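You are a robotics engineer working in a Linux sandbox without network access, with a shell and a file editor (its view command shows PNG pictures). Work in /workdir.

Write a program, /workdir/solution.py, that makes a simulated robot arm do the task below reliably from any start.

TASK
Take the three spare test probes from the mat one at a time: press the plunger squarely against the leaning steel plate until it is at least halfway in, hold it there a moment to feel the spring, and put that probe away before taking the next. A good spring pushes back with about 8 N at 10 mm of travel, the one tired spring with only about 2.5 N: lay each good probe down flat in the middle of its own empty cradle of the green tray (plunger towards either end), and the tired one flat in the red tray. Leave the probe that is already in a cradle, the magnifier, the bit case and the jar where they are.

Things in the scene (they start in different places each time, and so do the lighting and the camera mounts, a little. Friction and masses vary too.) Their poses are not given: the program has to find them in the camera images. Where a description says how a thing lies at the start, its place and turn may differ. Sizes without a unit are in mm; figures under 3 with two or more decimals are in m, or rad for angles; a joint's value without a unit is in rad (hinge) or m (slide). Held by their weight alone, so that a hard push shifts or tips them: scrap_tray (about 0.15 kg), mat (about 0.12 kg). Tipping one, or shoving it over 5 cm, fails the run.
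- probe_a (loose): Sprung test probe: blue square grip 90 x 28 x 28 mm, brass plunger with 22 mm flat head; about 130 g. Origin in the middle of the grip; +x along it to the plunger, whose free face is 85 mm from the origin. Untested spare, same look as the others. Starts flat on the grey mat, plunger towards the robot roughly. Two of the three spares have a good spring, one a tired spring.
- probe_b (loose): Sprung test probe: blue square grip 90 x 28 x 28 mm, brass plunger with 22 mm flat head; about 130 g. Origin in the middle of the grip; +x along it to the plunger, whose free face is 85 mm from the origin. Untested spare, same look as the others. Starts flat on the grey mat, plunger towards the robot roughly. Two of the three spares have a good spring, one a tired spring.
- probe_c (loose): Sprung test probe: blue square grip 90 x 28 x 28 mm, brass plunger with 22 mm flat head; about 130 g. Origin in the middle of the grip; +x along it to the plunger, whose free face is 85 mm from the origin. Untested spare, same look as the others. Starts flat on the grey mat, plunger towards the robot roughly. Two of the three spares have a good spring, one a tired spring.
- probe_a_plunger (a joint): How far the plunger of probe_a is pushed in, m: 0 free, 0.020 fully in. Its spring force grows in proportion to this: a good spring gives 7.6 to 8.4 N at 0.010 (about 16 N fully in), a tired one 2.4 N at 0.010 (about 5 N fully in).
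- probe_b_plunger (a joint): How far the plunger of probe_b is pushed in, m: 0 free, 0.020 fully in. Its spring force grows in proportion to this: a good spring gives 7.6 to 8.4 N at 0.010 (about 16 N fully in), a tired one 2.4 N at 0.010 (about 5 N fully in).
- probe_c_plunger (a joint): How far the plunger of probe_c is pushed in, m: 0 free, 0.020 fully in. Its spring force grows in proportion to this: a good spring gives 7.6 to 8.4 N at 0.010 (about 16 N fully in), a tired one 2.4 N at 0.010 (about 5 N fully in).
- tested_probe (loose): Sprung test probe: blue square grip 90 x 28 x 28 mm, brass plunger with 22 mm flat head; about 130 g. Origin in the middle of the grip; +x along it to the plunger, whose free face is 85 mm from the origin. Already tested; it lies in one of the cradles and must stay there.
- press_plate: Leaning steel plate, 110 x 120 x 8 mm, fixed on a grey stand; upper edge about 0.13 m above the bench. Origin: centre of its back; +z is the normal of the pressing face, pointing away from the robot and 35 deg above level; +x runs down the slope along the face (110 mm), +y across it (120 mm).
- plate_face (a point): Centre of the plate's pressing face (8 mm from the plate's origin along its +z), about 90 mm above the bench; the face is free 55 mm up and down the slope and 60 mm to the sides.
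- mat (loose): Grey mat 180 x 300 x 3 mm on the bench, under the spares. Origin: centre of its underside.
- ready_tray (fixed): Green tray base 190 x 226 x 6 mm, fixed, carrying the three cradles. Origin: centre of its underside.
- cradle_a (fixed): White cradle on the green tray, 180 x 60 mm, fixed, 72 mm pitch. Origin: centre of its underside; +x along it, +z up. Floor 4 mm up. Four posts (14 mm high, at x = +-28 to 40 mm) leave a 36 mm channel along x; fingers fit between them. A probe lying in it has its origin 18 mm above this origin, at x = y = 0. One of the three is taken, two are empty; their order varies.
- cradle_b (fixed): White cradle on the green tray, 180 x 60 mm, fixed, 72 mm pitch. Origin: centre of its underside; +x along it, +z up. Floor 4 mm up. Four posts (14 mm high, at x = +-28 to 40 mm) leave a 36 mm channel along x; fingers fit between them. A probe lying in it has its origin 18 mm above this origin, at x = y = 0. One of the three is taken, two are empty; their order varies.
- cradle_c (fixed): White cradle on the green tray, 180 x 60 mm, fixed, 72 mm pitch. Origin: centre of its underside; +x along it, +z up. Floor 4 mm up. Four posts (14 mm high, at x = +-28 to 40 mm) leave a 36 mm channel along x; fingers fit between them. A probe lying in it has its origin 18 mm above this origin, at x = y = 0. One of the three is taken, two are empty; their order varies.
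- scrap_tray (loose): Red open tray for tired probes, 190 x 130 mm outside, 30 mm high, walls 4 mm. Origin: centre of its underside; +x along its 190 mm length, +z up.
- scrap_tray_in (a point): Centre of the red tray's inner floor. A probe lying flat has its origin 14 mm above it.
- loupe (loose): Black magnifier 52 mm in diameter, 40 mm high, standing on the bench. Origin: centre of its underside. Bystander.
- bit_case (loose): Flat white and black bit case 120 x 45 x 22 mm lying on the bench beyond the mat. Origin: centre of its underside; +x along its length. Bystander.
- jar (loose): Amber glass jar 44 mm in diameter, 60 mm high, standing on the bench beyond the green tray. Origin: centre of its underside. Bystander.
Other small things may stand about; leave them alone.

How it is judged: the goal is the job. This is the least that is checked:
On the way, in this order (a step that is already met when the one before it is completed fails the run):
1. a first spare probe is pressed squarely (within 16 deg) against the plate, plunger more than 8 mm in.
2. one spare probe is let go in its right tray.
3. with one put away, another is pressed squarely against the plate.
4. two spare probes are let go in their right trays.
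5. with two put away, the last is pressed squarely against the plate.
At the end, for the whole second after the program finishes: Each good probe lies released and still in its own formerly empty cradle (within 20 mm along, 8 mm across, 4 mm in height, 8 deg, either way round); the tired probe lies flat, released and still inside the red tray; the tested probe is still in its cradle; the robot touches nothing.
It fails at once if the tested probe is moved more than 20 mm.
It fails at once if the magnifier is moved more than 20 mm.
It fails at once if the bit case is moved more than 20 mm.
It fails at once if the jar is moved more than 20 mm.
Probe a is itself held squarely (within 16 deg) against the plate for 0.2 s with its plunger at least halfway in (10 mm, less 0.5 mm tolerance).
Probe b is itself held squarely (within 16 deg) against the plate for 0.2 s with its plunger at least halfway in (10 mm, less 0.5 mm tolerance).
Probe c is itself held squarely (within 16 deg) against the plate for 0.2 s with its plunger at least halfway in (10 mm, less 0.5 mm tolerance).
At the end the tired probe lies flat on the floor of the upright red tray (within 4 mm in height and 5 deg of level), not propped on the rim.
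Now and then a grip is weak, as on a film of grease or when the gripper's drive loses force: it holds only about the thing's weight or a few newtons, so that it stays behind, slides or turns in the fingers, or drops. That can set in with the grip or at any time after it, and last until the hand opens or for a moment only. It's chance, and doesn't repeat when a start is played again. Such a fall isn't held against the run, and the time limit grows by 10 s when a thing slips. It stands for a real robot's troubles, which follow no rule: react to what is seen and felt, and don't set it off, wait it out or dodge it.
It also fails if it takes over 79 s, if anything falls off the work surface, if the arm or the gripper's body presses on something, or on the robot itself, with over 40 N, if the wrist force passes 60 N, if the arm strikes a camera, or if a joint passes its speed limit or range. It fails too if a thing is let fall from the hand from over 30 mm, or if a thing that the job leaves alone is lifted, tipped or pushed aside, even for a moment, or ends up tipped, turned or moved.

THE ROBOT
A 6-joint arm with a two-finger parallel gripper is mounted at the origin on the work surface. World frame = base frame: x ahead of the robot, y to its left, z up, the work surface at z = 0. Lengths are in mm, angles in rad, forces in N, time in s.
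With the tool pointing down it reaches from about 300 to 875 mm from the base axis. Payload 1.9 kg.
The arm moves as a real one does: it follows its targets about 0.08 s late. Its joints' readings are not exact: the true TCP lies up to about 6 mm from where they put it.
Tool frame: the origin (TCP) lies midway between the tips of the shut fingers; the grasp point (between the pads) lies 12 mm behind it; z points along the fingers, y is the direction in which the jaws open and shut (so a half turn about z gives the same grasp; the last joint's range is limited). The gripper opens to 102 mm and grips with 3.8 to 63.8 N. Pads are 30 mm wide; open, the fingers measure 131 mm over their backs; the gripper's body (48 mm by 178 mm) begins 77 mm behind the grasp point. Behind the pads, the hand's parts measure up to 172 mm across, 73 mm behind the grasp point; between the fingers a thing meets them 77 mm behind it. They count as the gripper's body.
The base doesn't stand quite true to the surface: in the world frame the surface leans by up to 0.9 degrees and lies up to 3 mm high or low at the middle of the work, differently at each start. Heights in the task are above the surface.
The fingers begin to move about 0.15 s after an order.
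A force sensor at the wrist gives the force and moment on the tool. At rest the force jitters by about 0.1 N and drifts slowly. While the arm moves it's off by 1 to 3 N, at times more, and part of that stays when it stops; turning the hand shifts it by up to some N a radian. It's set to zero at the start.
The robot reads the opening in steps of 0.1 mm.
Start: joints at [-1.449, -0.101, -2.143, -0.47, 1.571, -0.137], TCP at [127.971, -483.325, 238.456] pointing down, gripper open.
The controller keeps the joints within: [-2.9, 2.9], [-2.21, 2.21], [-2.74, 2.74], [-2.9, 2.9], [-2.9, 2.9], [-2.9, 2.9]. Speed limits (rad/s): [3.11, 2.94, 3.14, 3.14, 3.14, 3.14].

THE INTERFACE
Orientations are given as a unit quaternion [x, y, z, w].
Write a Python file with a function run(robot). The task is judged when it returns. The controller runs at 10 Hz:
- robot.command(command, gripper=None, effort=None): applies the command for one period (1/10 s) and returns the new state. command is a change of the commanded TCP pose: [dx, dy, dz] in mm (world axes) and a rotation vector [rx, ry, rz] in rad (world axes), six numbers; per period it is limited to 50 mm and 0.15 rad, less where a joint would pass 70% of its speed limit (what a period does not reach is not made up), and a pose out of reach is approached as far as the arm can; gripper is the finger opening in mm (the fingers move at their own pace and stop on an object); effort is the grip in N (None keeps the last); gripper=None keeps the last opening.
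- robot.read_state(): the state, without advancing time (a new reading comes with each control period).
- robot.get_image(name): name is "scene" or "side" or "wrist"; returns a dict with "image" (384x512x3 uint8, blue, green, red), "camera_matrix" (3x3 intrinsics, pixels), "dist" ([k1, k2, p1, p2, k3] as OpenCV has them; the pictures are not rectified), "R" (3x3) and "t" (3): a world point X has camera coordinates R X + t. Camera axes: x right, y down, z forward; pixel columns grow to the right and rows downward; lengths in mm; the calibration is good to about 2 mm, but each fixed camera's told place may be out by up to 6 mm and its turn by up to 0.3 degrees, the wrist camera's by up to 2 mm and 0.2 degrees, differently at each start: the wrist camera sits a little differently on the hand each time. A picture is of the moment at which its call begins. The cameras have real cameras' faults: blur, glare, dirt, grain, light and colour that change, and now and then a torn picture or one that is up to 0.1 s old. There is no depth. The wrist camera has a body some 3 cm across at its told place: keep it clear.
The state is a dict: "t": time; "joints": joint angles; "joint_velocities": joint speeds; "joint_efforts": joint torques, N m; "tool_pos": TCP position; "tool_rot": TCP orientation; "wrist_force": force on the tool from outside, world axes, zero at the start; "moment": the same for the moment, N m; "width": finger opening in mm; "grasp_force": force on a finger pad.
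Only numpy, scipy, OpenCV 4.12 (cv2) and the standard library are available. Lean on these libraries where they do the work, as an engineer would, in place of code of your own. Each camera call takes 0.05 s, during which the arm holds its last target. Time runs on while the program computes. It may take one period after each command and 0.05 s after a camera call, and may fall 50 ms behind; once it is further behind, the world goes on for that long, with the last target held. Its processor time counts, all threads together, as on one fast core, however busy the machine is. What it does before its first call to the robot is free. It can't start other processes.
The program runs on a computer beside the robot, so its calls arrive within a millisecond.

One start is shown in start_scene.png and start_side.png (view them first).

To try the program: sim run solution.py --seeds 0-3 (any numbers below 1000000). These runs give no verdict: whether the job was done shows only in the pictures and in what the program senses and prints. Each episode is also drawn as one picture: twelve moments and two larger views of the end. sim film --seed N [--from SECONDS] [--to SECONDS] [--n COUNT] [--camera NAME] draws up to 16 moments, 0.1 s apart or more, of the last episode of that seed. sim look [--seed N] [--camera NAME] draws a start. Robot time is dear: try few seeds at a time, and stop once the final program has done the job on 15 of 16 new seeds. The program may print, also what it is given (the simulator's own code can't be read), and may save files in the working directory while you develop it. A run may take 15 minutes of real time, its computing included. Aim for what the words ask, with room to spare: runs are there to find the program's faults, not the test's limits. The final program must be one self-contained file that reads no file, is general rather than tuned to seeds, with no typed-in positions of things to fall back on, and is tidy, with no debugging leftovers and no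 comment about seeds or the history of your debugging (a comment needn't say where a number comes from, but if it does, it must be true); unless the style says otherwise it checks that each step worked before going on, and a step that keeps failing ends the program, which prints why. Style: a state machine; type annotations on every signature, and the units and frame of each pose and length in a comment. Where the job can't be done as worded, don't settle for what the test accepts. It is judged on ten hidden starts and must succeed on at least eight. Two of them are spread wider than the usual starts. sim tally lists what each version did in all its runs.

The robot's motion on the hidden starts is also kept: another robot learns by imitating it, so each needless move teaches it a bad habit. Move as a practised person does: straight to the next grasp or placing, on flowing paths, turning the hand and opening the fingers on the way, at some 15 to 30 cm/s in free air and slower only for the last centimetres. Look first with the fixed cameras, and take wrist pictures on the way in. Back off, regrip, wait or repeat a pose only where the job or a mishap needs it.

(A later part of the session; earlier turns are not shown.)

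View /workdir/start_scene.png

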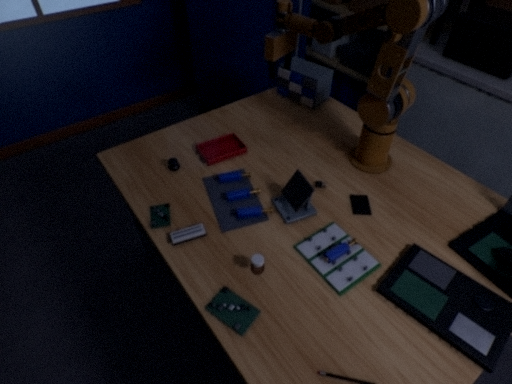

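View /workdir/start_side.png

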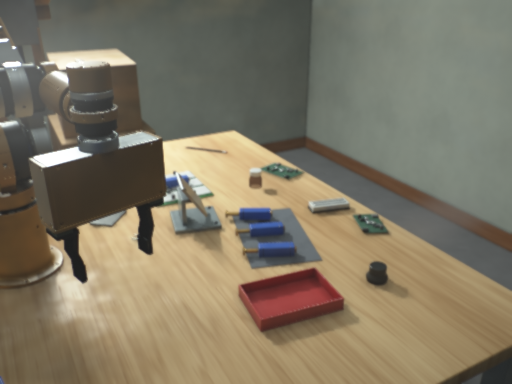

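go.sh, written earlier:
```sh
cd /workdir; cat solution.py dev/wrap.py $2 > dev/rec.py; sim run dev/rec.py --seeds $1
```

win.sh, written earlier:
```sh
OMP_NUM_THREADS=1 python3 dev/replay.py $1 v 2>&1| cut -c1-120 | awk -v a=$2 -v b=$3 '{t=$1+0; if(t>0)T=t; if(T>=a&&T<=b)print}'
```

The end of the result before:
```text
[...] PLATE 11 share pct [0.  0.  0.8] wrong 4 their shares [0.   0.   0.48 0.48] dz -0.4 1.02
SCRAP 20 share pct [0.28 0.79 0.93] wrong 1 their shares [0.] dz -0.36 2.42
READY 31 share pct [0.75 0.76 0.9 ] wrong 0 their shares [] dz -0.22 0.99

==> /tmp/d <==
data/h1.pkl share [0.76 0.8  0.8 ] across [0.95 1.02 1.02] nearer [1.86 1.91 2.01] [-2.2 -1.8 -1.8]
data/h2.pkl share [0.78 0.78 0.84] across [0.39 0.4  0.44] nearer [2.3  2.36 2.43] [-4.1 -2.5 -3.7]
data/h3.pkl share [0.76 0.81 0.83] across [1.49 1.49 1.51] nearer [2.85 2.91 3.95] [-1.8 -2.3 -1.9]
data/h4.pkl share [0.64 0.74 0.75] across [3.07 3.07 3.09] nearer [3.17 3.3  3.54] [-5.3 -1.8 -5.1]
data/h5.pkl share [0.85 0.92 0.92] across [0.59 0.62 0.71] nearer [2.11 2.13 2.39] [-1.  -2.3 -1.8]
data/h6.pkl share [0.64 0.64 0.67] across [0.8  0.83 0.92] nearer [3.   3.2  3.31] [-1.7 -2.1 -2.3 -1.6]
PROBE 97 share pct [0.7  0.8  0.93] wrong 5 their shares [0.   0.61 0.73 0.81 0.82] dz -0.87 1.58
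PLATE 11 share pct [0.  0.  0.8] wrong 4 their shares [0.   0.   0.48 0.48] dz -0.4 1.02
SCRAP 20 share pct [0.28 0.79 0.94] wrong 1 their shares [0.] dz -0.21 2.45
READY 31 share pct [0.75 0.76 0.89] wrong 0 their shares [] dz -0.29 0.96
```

```bash
cd /workdir; export OMP_NUM_THREADS=1
PYTHONPATH=dev python3 - <<'E'
from ed import Ed
e=Ed()
e.rep("DARK = 0.5 ","DARK = 0.8 ")
e.rep("""    if share > 0.55:
        thing.pose, thing.spread = fitted.pose, fitted.spread
    return share > 0.55""","""    if share > AGREEMENT:
        thing.pose, thing.spread = fitted.pose, fitted.spread
    return share > AGREEMENT""")
e.rep("worth a fit\n","worth a fit\nAGREEMENT = 0.6     # least share of them that must agree with it\n")
e.rep("""    thing = Thing(shape, pose, spread(10, 3, 0.1))
    if not any([track(view, thing) for view in views]):
        return None
""","""    thing, best = Thing(shape, pose, spread(10, 3, 0.1)), 0.0
    for view in views:
        fitted, share = fit_edges(view, thing)
        if share > 0.8 * AGREEMENT:
            thing, best = fitted, share
    if not best:
        return None
""")
e.rep("""    limit = np.minimum(limit, end_speed ** 2 + ACCELERATION * (along[-1] - along))
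""","""    braking = 0.4 * (along[-1] - along) + np.maximum(along[-1] - along - 25, 0)   # gentle at the last
    limit = np.minimum(limit, end_speed ** 2 + ACCELERATION * braking)
""")
e.rep("""        self.sightings = 0                      # of the present goal, during the last move
""","""        self.sighted = False                    # whether this move's goal was seen from close by
""")
e.rep("self.sightings += thing is things[0]","self.sighted |= thing is things[0] and np.linalg.norm(world.eye - thing.pose[:3]) < 380")
e.between("    def grip_trouble(","    def travel(",'''    def dropped(self) -> Mishap | None:
        """The mishap to report if the held probe is gone."""
        if self.grip is None or self.arm.width > 20:
            return None
        self.spare.thing.pose = compose(self.arm.pose, self.grip)
        self.grip, self.arm.opening = None, GRASP_OPENING
        return Mishap("the probe left the fingers", State.SEARCH)

    # ------------------------------------------------------------------ moving

    def follow(self, path: Array, end_speed: float, goal: Callable[[], Pose] | None = None,
               things: Sequence[Thing] = ()) -> bool:
        """Run along a path, taking wrist pictures and bending it to where goal() has moved.

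        Returns False if the hand ran into something.
        """
        arm, shot, bend, since_shot = self.arm, None, np.zeros(5), 1
        slipped_before, reaching = self.slipped, bool(things) and things[0] is self.spare.thing
        close_looks = [135.0, 85.0]     # mm to go
        self.sighted = False
        arm.forces.clear()
        for pose, to_go in timed(path, end_speed):
            if goal is not None:
                bend += 0.5 * ((goal() - path[-1]) * min(1.0, 120 / max(to_go, 1.0)) - bend)
            last_step = pose + bend - arm.target
            arm.step(pose + bend)
            if shot is not None:
                self.study(shot, things)
                shot = None

            trouble = self.dropped()
            if trouble is None and self.slipped and not slipped_before:
                trouble = Mishap("the probe shifted in the fingers", self.after_slip())
            if reaching and to_go < 50 and not self.sighted:
                trouble = Mishap("the wrist camera did not find the probe", State.SEARCH)
            if trouble is not None:
                arm.brake(last_step)
                raise trouble
            if to_go < 90 and arm.jolt @ last_step[:3] < -7 * np.linalg.norm(last_step[:3]):
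                arm.yield_to_contact()
                return False

            since_shot += 1
            due = self.doubts == 1 or (since_shot >= 5 and to_go > 190)
            while close_looks and to_go < close_looks[0]:
                due = bool(close_looks.pop(0))
            if due and to_go > 25 and (things or self.grip is not None):
                shot, since_shot = arm.robot.get_image("wrist"), 0
        return True

    def rise(self, height: float) -> None:
        """Go straight up until the grasp point is at height mm."""
        self.leave = np.zeros(3)
        start = self.arm.target
        if start[2] < height - 5:
            self.follow(line(start, moved(start, (height - start[2]) * UP)), 30)

''')
e.s=e.s.replace("self.grip_trouble()","self.dropped()")
e.rep("def timed(path: Array, end_speed: float, top_speed: float = CRUISE)","def timed(path: Array, end_speed: float)")
e.rep("top_speed ** 2","CRUISE ** 2")
e.between("    def lay(","        self.spare.thing = Thing(PROBE, spot()",'''    def lay(self, spot: Callable[[], Pose], things: Sequence[Thing], leeway: float) -> None:
        """Lay the held probe at spot(), whose height is known to leeway mm, and open the fingers."""
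        arm = self.arm

        def above(height: float) -> Callable[[], Pose]:
            return lambda: moved(hand_for(spot(), self.grip), height * UP)

        if self.slipped:
            # It may hang askew: feel for its lowest point, then let it swivel flat.
            if np.linalg.norm((above(0)() - arm.target)[:2]) > 6:
                self.travel(above(70), 45 * UP, 45, things, straight=10)
            if self.lower(above(-leeway)()[2], 45, 2.5):
                arm.effort = EASED_GRIP
                arm.yield_to_contact()
                self.lower(above(-2)()[2], 25, 9)
        else:
            if self.travel(above(leeway), (ARCH - leeway) * UP, 20, things):
                self.lower(above(-leeway - 3)()[2], 13, 2.0)
            if arm.pose[2] > above(leeway + 4)()[2]:
                self.rise(arm.target[2] + 60)
                self.look(things)
                raise Mishap("the probe met something on its way down", self.after_slip())
''')
e.rep("""        self.lay(self.destination, [self.ready if self.spare.good else self.scrap])
""","""        tray, leeway = (self.ready, 6.0) if self.spare.good else (self.scrap, 10.0)
        self.lay(self.destination, [tray], leeway)
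""")
e.rep("self.lay(lambda: self.spare.home, [])","self.lay(lambda: self.spare.home, [], 6.0)")
e.rep("""        if not self.sightings and not self.spare.mishaps:
            raise Mishap("the wrist camera did not find the probe", State.SEARCH)
""","")
e.rep("""        self.look()
        self.leave = ARCH * UP
        if self.slipped:
            raise Mishap("the probe does not sit as expected", self.after_slip())
""","""        self.look()
        self.draw_from_under_plate()
        self.leave = ARCH * UP
        if self.slipped:
            raise Mishap("the probe does not sit as expected", self.after_slip())
""")
e.rep("""    def press(self)""",'''    def draw_from_under_plate(self) -> None:
        """Draw a fallen probe out sideways if the plate overhangs it."""
        start, out = self.arm.target, axes(self.plate.pose)[:, 0]
        for pull in (0.0, 15.0, 30.0, 50.0, 75.0):
            lift = np.array([moved(start, pull * out + z * UP) for z in range(0, 60, 6)])
            if clearance(lift, self.carried(), self.plate.solids()[:1]) > 4:
                break
        if pull:
            self.follow(line(start, moved(start, pull * out + 3 * UP)), 30)

    def press(self)''')
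e.rep("""        return (self.plate.solids() + [wall""","""        posts = [box((x, y + side * 22, 17), (12, 8, 14))
                 for x, y, side in itertools.product((-34, 34), CRADLE_Y, (-1, 1))]
        return (self.plate.solids() + [wall""")
e.rep("""for wall in walls]
""","""for wall in walls]
                + [post.placed(self.ready.pose) for post in posts]
""")
e.rep("""        obstacles, options = self.obstacles(), []
""","""        obstacles = [solid for solid in self.obstacles() if solid.distance(probe.pose[:3]) < 150]
        options = []
""")
e.rep("    return min(float(obstacle.distance(points).min()) for obstacle in obstacles)","    return min((float(obstacle.distance(points).min()) for obstacle in obstacles), default=np.inf)")
e.rep("""        if arm.target[2] < HOVER - 5:
            self.follow(line(arm.target, moved(arm.target, (HOVER - arm.target[2]) * UP)), 15)
            self.leave = np.zeros(3)
""","""        self.rise(HOVER)
""")
e.rep("spread(7, 6, 0.08, 0.08)","spread(8, 10, 0.08, 0.1)")
e.rep("""            self.travel(lambda: over, UP, 15, [probe], straight=0)""","""            self.travel(lambda: over, UP, 30, [], straight=0)""")
e.rep("""        start = self.arm.target
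        if start[2] < ARCH:
            self.follow(line(start, moved(start, ARCH * UP)), 15)
""","""        self.rise(HOVER - 15)
""")
e.save()
E
cat > dev/inj.py <<'E'
# ---- fault injection (development only); the case is chosen by where the plate stands
_J=Job.__init__
_job=[]
def _ji(self,r): _J(self,r); _job[:]=[self]
Job.__init__=_ji
_st={'n':0,'done':set(),'ticks':0,'held':False,'weak':False,'open':0}
import os as _os
def _inject(s,g,e):
    j=_job[0];st=_st
    held=j.grip is not None
    if held and not st['held']: st['n']+=1;st['ticks']=0
    st['held']=held;st['ticks']+=1
    if g>10: st['weak']=False
    if 'case' not in st:
        for k in range(99):
            try: _os.close(_os.open(f'/workdir/data/case{k}',_os.O_CREAT|_os.O_EXCL));break
            except FileExistsError: pass
        st['case']=CASES[k%len(CASES)];print('case',st['case'])
    for n,kind,tick in st['case']:
        if held and st['n']==n and st['ticks']==tick:
            print('inject',kind,round(s.t,2))
            if kind=='weak': st['weak']=True
            else: st['open']=3 if kind=='drop' else 1
    if st['open'] and g<10:
        st['open']-=1;return 34,e
    return g,(3.8 if st['weak'] else e)
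CASES=[[(1,'drop',30),(3,'weak',3)],[(1,'weak',3),(3,'drop',50)],[(1,'drop',10),(3,'drop',22)],[(1,'blip',45),(3,'blip',15)]]
E
rm -f data/case*; cp solution.py dev/v2.py; bash dev/go.sh 7-10 dev/inj.py
```

```text
seed 7: ran (31.83 s, 0.18 s of it while the program computed)
  peaks (forces smoothed over 0.04 s; joint_speed as a share of its limit): {'wrist_N': 2.91, 'joint_speed': 0.53}
  printed:
    case [(1, 'blip', 45), (3, 'blip', 15)]
    8.6 s: 3.7 N at 14.8 mm, a tired spring
    inject blip 9.38
    9.9 s, PUT_AWAY: the probe left the fingers
    18.8 s, PICK: the wrist camera did not find the probe
    inject blip 24.28
    24.9 s, PRESS: the probe left the fingers
    26.6 s, SEARCH: the wrist camera does not show the probe
    26.6 s, SEARCH: no camera shows the probe
    28.7 s, SEARCH: the wrist camera does not show the probe
    30.5 s, SEARCH: the wrist camera does not show the probe
    Stopped: SEARCH keeps failing: the wrist camera does not show the probe
    log 8
seed 8: ran (35.45 s, 0.1 s of it while the program computed)
  peaks (forces smoothed over 0.04 s; joint_speed as a share of its limit): {'wrist_N': 16.25, 'joint_speed': 0.51}
  printed:
    case [(1, 'weak', 3), (3, 'drop', 50)]
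    inject weak 4.5
    8.6 s: 3.3 N at 13.6 mm, a tired spring
    20.9 s: 11.2 N at 13.8 mm, a good spring
    31.1 s: 11.2 N at 14.3 mm, a good spring
    inject drop 32.1
    32.9 s, PUT_AWAY: the probe shifted in the fingers
    33.0 s, PUT_AWAY: the probe left the fingers
    33.9 s: all three probes are tested and put away
    log 7
seed 9: stopped at 65.89 s: the program stopped with an error, or used up its computing time (65.89 s, 0.14 s of it while the program computed)
  peaks (forces smoothed over 0.04 s; joint_speed as a share of its limit): {'wrist_N': 17.32, 'joint_speed': 0.53}
  printed:
    Traceback (most recent call last):
      File "/workdir/dev/rec.py", line 1149, in run
        k=len(_gl.glob('/workdir/data/r*.pkl')); _pk.dump(r.log,open(f'/workdir/data/r{k}.pkl','wb')); print('log',k)
                                                 ~~~~~~~~^^^^^^^^^^^^^^^^^^^^^^^^^^^^^^^^^^^^^^^^^^^^
    OSError: [Errno 27] File too large
    case [(1, 'drop', 10), (3, 'drop', 22)]
    inject drop 5.59
    6.5 s, PRESS: the probe left the fingers
    18.5 s, PRESS: the plunger found no resistance
    inject drop 29.59
    30.4 s, PRESS: the probe left the fingers
    38.7 s: 10.9 N at 13.9 mm, a good spring
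    49.0 s: 11.0 N at 13.8 mm, a good spring
    54.0 s, PICK: the wrist camera did not find the probe
    60.8 s: 3.6 N at 14.7 mm, a tired spring
    65.9 s: all three probes are tested and put away
seed 10: ran (56.58 s, 0.13 s of it while the program computed)
  peaks (forces smoothed over 0.04 s; joint_speed as a share of its limit): {'wrist_N': 11.69, 'joint_speed': 0.64}
  printed:
    case [(1, 'drop', 30), (3, 'weak', 3)]
    inject drop 7.48
    8.1 s, PRESS: the probe left the fingers
    15.2 s: 3.3 N at 14.0 mm, a tired spring
    20.9 s, PICK: the wrist camera did not find the probe
    inject weak 24.08
    27.8 s, PRESS: the probe slid in the fingers
    39.2 s: 11.9 N at 14.8 mm, a good spring
    50.3 s: 11.0 N at 14.2 mm, a good spring
    55.3 s: all three probes are tested and put away
    log 9
seed 7 drawn, picture: /workdir/pics/film_26_7.png
seed 8 drawn, picture: /workdir/pics/film_26_8.png
seed 9 drawn, picture: /workdir/pics/film_26_9.png
seed 10 drawn, picture: /workdir/pics/film_26_10.png
4 run
```

```bash
cd /workdir; ls -la data/r*; bash dev/win.sh 8 9.5 32 | grep -vE " v *[0-9]+ \[" ; echo; bash dev/win.sh 9 18.5 23 | grep -vE " v *[0-9]+ \[";echo;  bash dev/win.sh 7 31.8 35; python3 dev/wim.py 8 9.5 32
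```

View /workdir/pics/film_26_7.png

View /workdir/pics/film_26_8.png

View /workdir/pics/film_26_9.png

View /workdir/pics/w.png

```text
-rw-r--r-- 1 agent agent 36198783 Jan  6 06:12 data/r0.pkl
-rw-r--r-- 1 agent agent 29121987 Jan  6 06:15 data/r1.pkl
-rw-r--r-- 1 agent agent 67108864 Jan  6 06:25 data/r10.pkl
-rw-r--r-- 1 agent agent 32670739 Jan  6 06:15 data/r2.pkl
-rw-r--r-- 1 agent agent 32672075 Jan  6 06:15 data/r3.pkl
-rw-r--r-- 1 agent agent 33848535 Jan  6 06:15 data/r4.pkl
-rw-r--r-- 1 agent agent 29123991 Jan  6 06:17 data/r5.pkl
-rw-r--r-- 1 agent agent 38020253 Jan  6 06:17 data/r6.pkl
-rw-r--r-- 1 agent agent 36212122 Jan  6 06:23 data/r7.pkl
-rw-r--r-- 1 agent agent 42086413 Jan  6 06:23 data/r8.pkl
-rw-r--r-- 1 agent agent 55229870 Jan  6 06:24 data/r9.pkl
   9.73 HAND [  0.58   1.15 -16.93  -0.     0.28] 0.75 across 1.4 nearer 6.6
   9.73 scrap [ 430.21 -375.61   -6.74   -0.13   -0.  ] 1.00
9.9 s, PUT_AWAY: the probe left the fingers
   9.93 probe [ 493.62 -198.8    16.43   -0.58    0.  ] 1.00
   9.93 probe [ 488.71 -197.38   18.19   -0.58    0.  ] 0.89
   9.93 probe [ 488.95 -197.56   17.6    -0.57    0.  ] 0.99
   11.38 probe [ 492.34 -198.81   10.51   -0.57    0.  ] 0.97
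   11.68 probe [ 492.04 -198.73    9.53   -0.57   -0.  ] 1.00
   11.68 plate [436.51 -31.9   -1.1   -0.14   0.  ] 0.65
   11.68 probe [641.95 -37.91  14.53   0.25  -0.  ] 0.95
   11.68 probe [ 580.65 -148.7    19.2     0.29   -0.  ] 0.26
   12.03 probe [ 491.75 -198.49    8.76   -0.57   -0.01] 0.97
   12.03 plate [436.77 -31.8   -1.08  -0.14   0.  ] 0.64
   12.03 probe [642.09 -37.61  14.03   0.25  -0.  ] 0.95
   12.03 probe [ 581.4  -149.37   18.27    0.29   -0.  ] 0.23
   13.13 HAND [ 2.29  0.63 -8.46 -0.    0.26] 0.98 across 1.3 nearer 1.1
   13.73 HAND [ 1.69  0.59 -8.45 -0.    0.25] 0.96 across 0.7 nearer 0.3
   13.73 scrap [ 430.65 -377.06   -7.54   -0.13    0.  ] 1.00
   14.38 HAND [ 2.53  0.53 -8.06 -0.    0.28] 0.96 across 0.5 nearer -1.1
   14.38 scrap [ 428.75 -376.48   -8.13   -0.13    0.  ] 0.95
   14.63 HAND [ 2.58  0.82 -7.59 -0.    0.29] 0.96 across 1.0 nearer -2.0
   14.63 scrap [ 428.71 -376.12   -8.35   -0.13    0.  ] 0.90
   16.63 probe [ 447.39 -379.26    9.28   -0.12    0.  ] 0.92
   17.78 probe [ 586.22 -152.01   23.58    0.29   -0.  ] 0.14
   17.78 plate [437.38 -32.78  -0.35  -0.14   0.  ] 0.60
   18.23 probe [ 587.69 -148.65   24.37    0.29   -0.  ] 0.11
   18.23 plate [436.99 -32.04  -1.17  -0.13   0.  ] 0.60
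   18.23 probe [641.6  -37.25  13.82   0.25  -0.  ] 0.96
   18.48 probe [ 587.94 -143.85   24.28    0.29   -0.  ] 0.16
   18.48 plate [437.26 -32.09  -1.13  -0.13   0.  ] 0.62
   18.48 probe [641.37 -37.47  14.15   0.25  -0.  ] 0.92
18.8 s, PICK: the wrist camera did not find the probe
   19.68 probe [ 580.08 -147.71   14.9    -0.02    0.  ] 0.97
   19.68 probe [ 576.27 -149.06   18.     -0.02    0.  ] 0.77
   19.68 probe [ 575.39 -149.17   18.78   -0.02    0.  ] 0.87
   20.93 probe [ 579.7  -148.15   12.78   -0.02   -0.  ] 1.00
   21.23 probe [ 579.36 -148.23   11.87   -0.02   -0.01] 1.00
   21.23 probe [641.   -37.83  14.36   0.25  -0.  ] 1.00
   21.58 probe [ 579.14 -148.21   11.35   -0.02   -0.02] 1.00
   21.58 probe [640.91 -37.91  14.47   0.25  -0.  ] 0.98
   22.68 HAND [ 2.18  0.56 -7.29 -0.    0.25] 0.92 across 0.9 nearer -0.0
   23.28 HAND [ 2.03  0.62 -7.62  0.    0.25] 0.98 across 0.2 nearer 0.3
   23.73 HAND [ 2.41  0.68 -8.06  0.    0.26] 0.98 across 0.2 nearer 0.3
   23.98 HAND [ 2.55  0.92 -7.22  0.    0.26] 0.98 across 0.5 nearer -0.5
24.9 s, PRESS: the probe left the fingers
   24.88 probe [593.81 -71.72  19.68  -0.64  -0.  ] 0.23
   24.88 probe [566.99 -83.24  16.18  -0.69  -0.  ] 0.62
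   24.88 probe [555.14 -82.93   7.69  -0.68  -0.  ] 0.11
   26.63 probe [583.8  -59.08  20.82  -0.58  -0.  ] 0.18
26.6 s, SEARCH: the wrist camera does not show the probe
   26.63 probe [553.35 -71.08  17.81  -1.54   0.  ] 0.25
   26.63 probe [555.07 -61.81  16.72  -1.4    0.  ] 0.35
   26.63 probe [539.13 -59.85   9.34  -1.48  -0.  ] 0.41
26.6 s, SEARCH: no camera shows the probe
   26.63 probe [553.47 -71.14  17.62  -1.56  -0.  ] 0.26
   26.63 probe [552.42 -56.97  14.99  -1.57  -0.  ] 0.63
   26.63 probe [542.24 -55.35   6.98  -1.54   0.  ] 0.42
   28.68 probe [543.12 -58.72  29.78   1.63   0.06] 0.44
28.7 s, SEARCH: the wrist camera does not show the probe
   28.68 probe [565.28 -94.33  13.06  -0.81  -0.  ] 0.10
   28.68 probe [566.6  -82.93  16.8   -0.71  -0.  ] 0.69
   28.68 probe [554.29 -82.83   8.28  -0.71  -0.  ] 0.08
   30.48 probe [582.18 -60.63  20.77  -0.62   0.01] 0.12
30.5 s, SEARCH: the wrist camera does not show the probe
Stopped: SEARCH keeps failing: the wrist camera does not show the probe

   18.58 probe [ 521.89 -461.4     8.82    0.03   -0.  ] 1.00
   19.73 probe [ 617.67 -139.63   11.82    0.57   -0.  ] 0.33
   19.73 plate [421.23 -85.55  -1.17  -0.18   0.  ] 0.41
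   20.38 probe [ 617.11 -145.61   13.92    0.58   -0.  ] 0.47
   20.38 plate [420.59 -89.54  -1.88  -0.18   0.  ] 0.70
   20.38 probe [582.89 -45.51  13.62  -0.01  -0.  ] 0.94
   20.63 probe [ 617.14 -145.74   13.86    0.59   -0.  ] 0.42
   20.63 probe [582.64 -45.64  13.28  -0.    -0.  ] 0.93
20.9 s, PICK: the wrist camera did not find the probe
   21.83 probe [ 617.09 -145.55   15.69    0.67   -0.  ] 0.93
   21.83 probe [ 617.39 -145.66   15.76    0.67   -0.  ] 0.95
   21.83 probe [ 616.77 -144.38   17.39    0.67    0.  ] 0.90
   21.83 probe [ 615.8  -146.56   11.92    0.67   -0.03] 0.97
   22.38 probe [ 615.33 -147.05   10.51    0.67   -0.03] 1.00
   22.38 plate [420.12 -89.53  -1.62  -0.18   0.  ] 0.63
   22.38 probe [582.29 -45.71  13.28  -0.    -0.  ] 0.97
   22.73 probe [ 615.22 -147.21   10.1     0.67   -0.04] 1.00
   22.73 plate [420.76 -90.13  -1.75  -0.18   0.  ] 0.71
   22.73 probe [582.34 -45.68  13.43  -0.    -0.  ] 0.95

31.80 [515.94 170.18 142.4 ] v166 [ 6.01  0.74 -0.08] [ 0.02  0.14 -0.05] 27.8 45
31.90 [527.73 180.72 137.17] v161 [ 5.75  0.4  -0.58] [ 0.01  0.09 -0.06] 27.8 45
32.00 [537.67 190.92 129.45] v162 [ 6.09  0.9  -1.3 ] [ 0.01  0.02 -0.06] 27.8 45
32.10 [547.39 200.99 120.79] v171 [ 5.32  0.08 -1.38] [ 0.01 -0.07 -0.06] 27.8 45
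32.25 [556.39 210.73 107.02] v178 [ 4.59 -0.75 -1.51] [-0.08 -0.01 -0.06] 27.8 45
   32.25 HAND [  2.2    0.85 -12.52  -0.     0.28] 0.88 across 0.8 nearer 2.2
   32.25 ready [588.34 299.72  -3.98  -0.16  -0.  ] 0.83
32.35 [564.5  218.52  97.2 ] v173 [6.8  0.21 1.08] [-0.02 -0.19 -0.07] 31.5 0
32.50 [569.09 224.47  77.42] v162 [ 4.51 -0.11 -1.24] [-0.05 -0.14 -0.05] 33.9 0
   32.50 HAND [  4.6    0.93 -16.02  -0.     0.27] 0.91 across 4.0 nearer 5.6
   32.50 ready [588.56 299.75  -4.16  -0.16  -0.  ] 0.81
32.65 [571.44 227.47  63.7 ] v137 [ 4.84  0.06 -0.63] [-0.05 -0.17 -0.06] 34.0 0
   32.65 HAND [-8.53 16.38 -7.61 -0.    0.27] 0.27 across 28.3 nearer -0.4
   32.65 ready [588.59 299.85  -4.52  -0.16  -0.  ] 0.81
32.75 [572.74 228.58  54.08] v 76 [ 5.52 -0.84 -0.75] [-0.04 -0.22 -0.06] 27.5 0
32.85 [572.73 228.88  46.16] v 27 [4.17 0.68 6.46] [ 0.38  0.33 -0.11] 5.5 5
32.9 s, PUT_AWAY: the probe shifted in the fingers
32.95 [575.27 230.13  45.43] v 45 [4.24 1.72 7.05] [ 0.48  0.33 -0.14] 0.6 4
33.0 s, PUT_AWAY: the probe left the fingers
33.05 [575.49 230.07  43.78] v 45 [5.83 1.58 0.61] [ 0.35 -0.23 -0.14] 0.5 1
33.15 [573.32 228.84  46.14] v104 [ 5.51 -0.03 -2.01] [-0.08 -0.22 -0.06] 6.9 0
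33.25 [572.94 228.41  57.55] v153 [ 5.69 -0.43 -2.11] [-0.06 -0.22 -0.06] 33.0 0
33.35 [574.78 228.76  74.67] v125 [ 5.47  0.17 -0.17] [-0.06 -0.22 -0.06] 47.9 0
33.45 [575.7  228.98  88.17] v 87 [ 5.2   0.04 -0.58] [-0.06 -0.21 -0.06] 49.8 0
33.55 [575.17 228.85  95.74] v 71 [ 5.22 -0.06 -0.24] [-0.06 -0.21 -0.07] 49.9 0
33.65 [574.46 228.69 101.02] v 59 [ 5.55 -0.17 -1.03] [-0.05 -0.22 -0.06] 50.0 0
33.75 [574.4  228.67 106.25] v 47 [ 5.48 -0.21 -0.65] [-0.05 -0.22 -0.07] 50.0 0
33.85 [574.57 228.71 110.89] v 35 [ 5.69 -0.2  -0.92] [-0.05 -0.21 -0.06] 50.0 0
   33.85 probe [582.46 229.06  19.53  -0.14  -0.  ] 0.96
   33.85 probe [586.16 225.96  19.74  -0.14  -0.  ] 0.85
   33.85 probe [585.48 226.28  19.25  -0.14  -0.  ] 0.50
   33.85 probe [580.72 229.08  16.56  -0.14  -0.04] 0.96
33.9 s: all three probes are tested and put away
```

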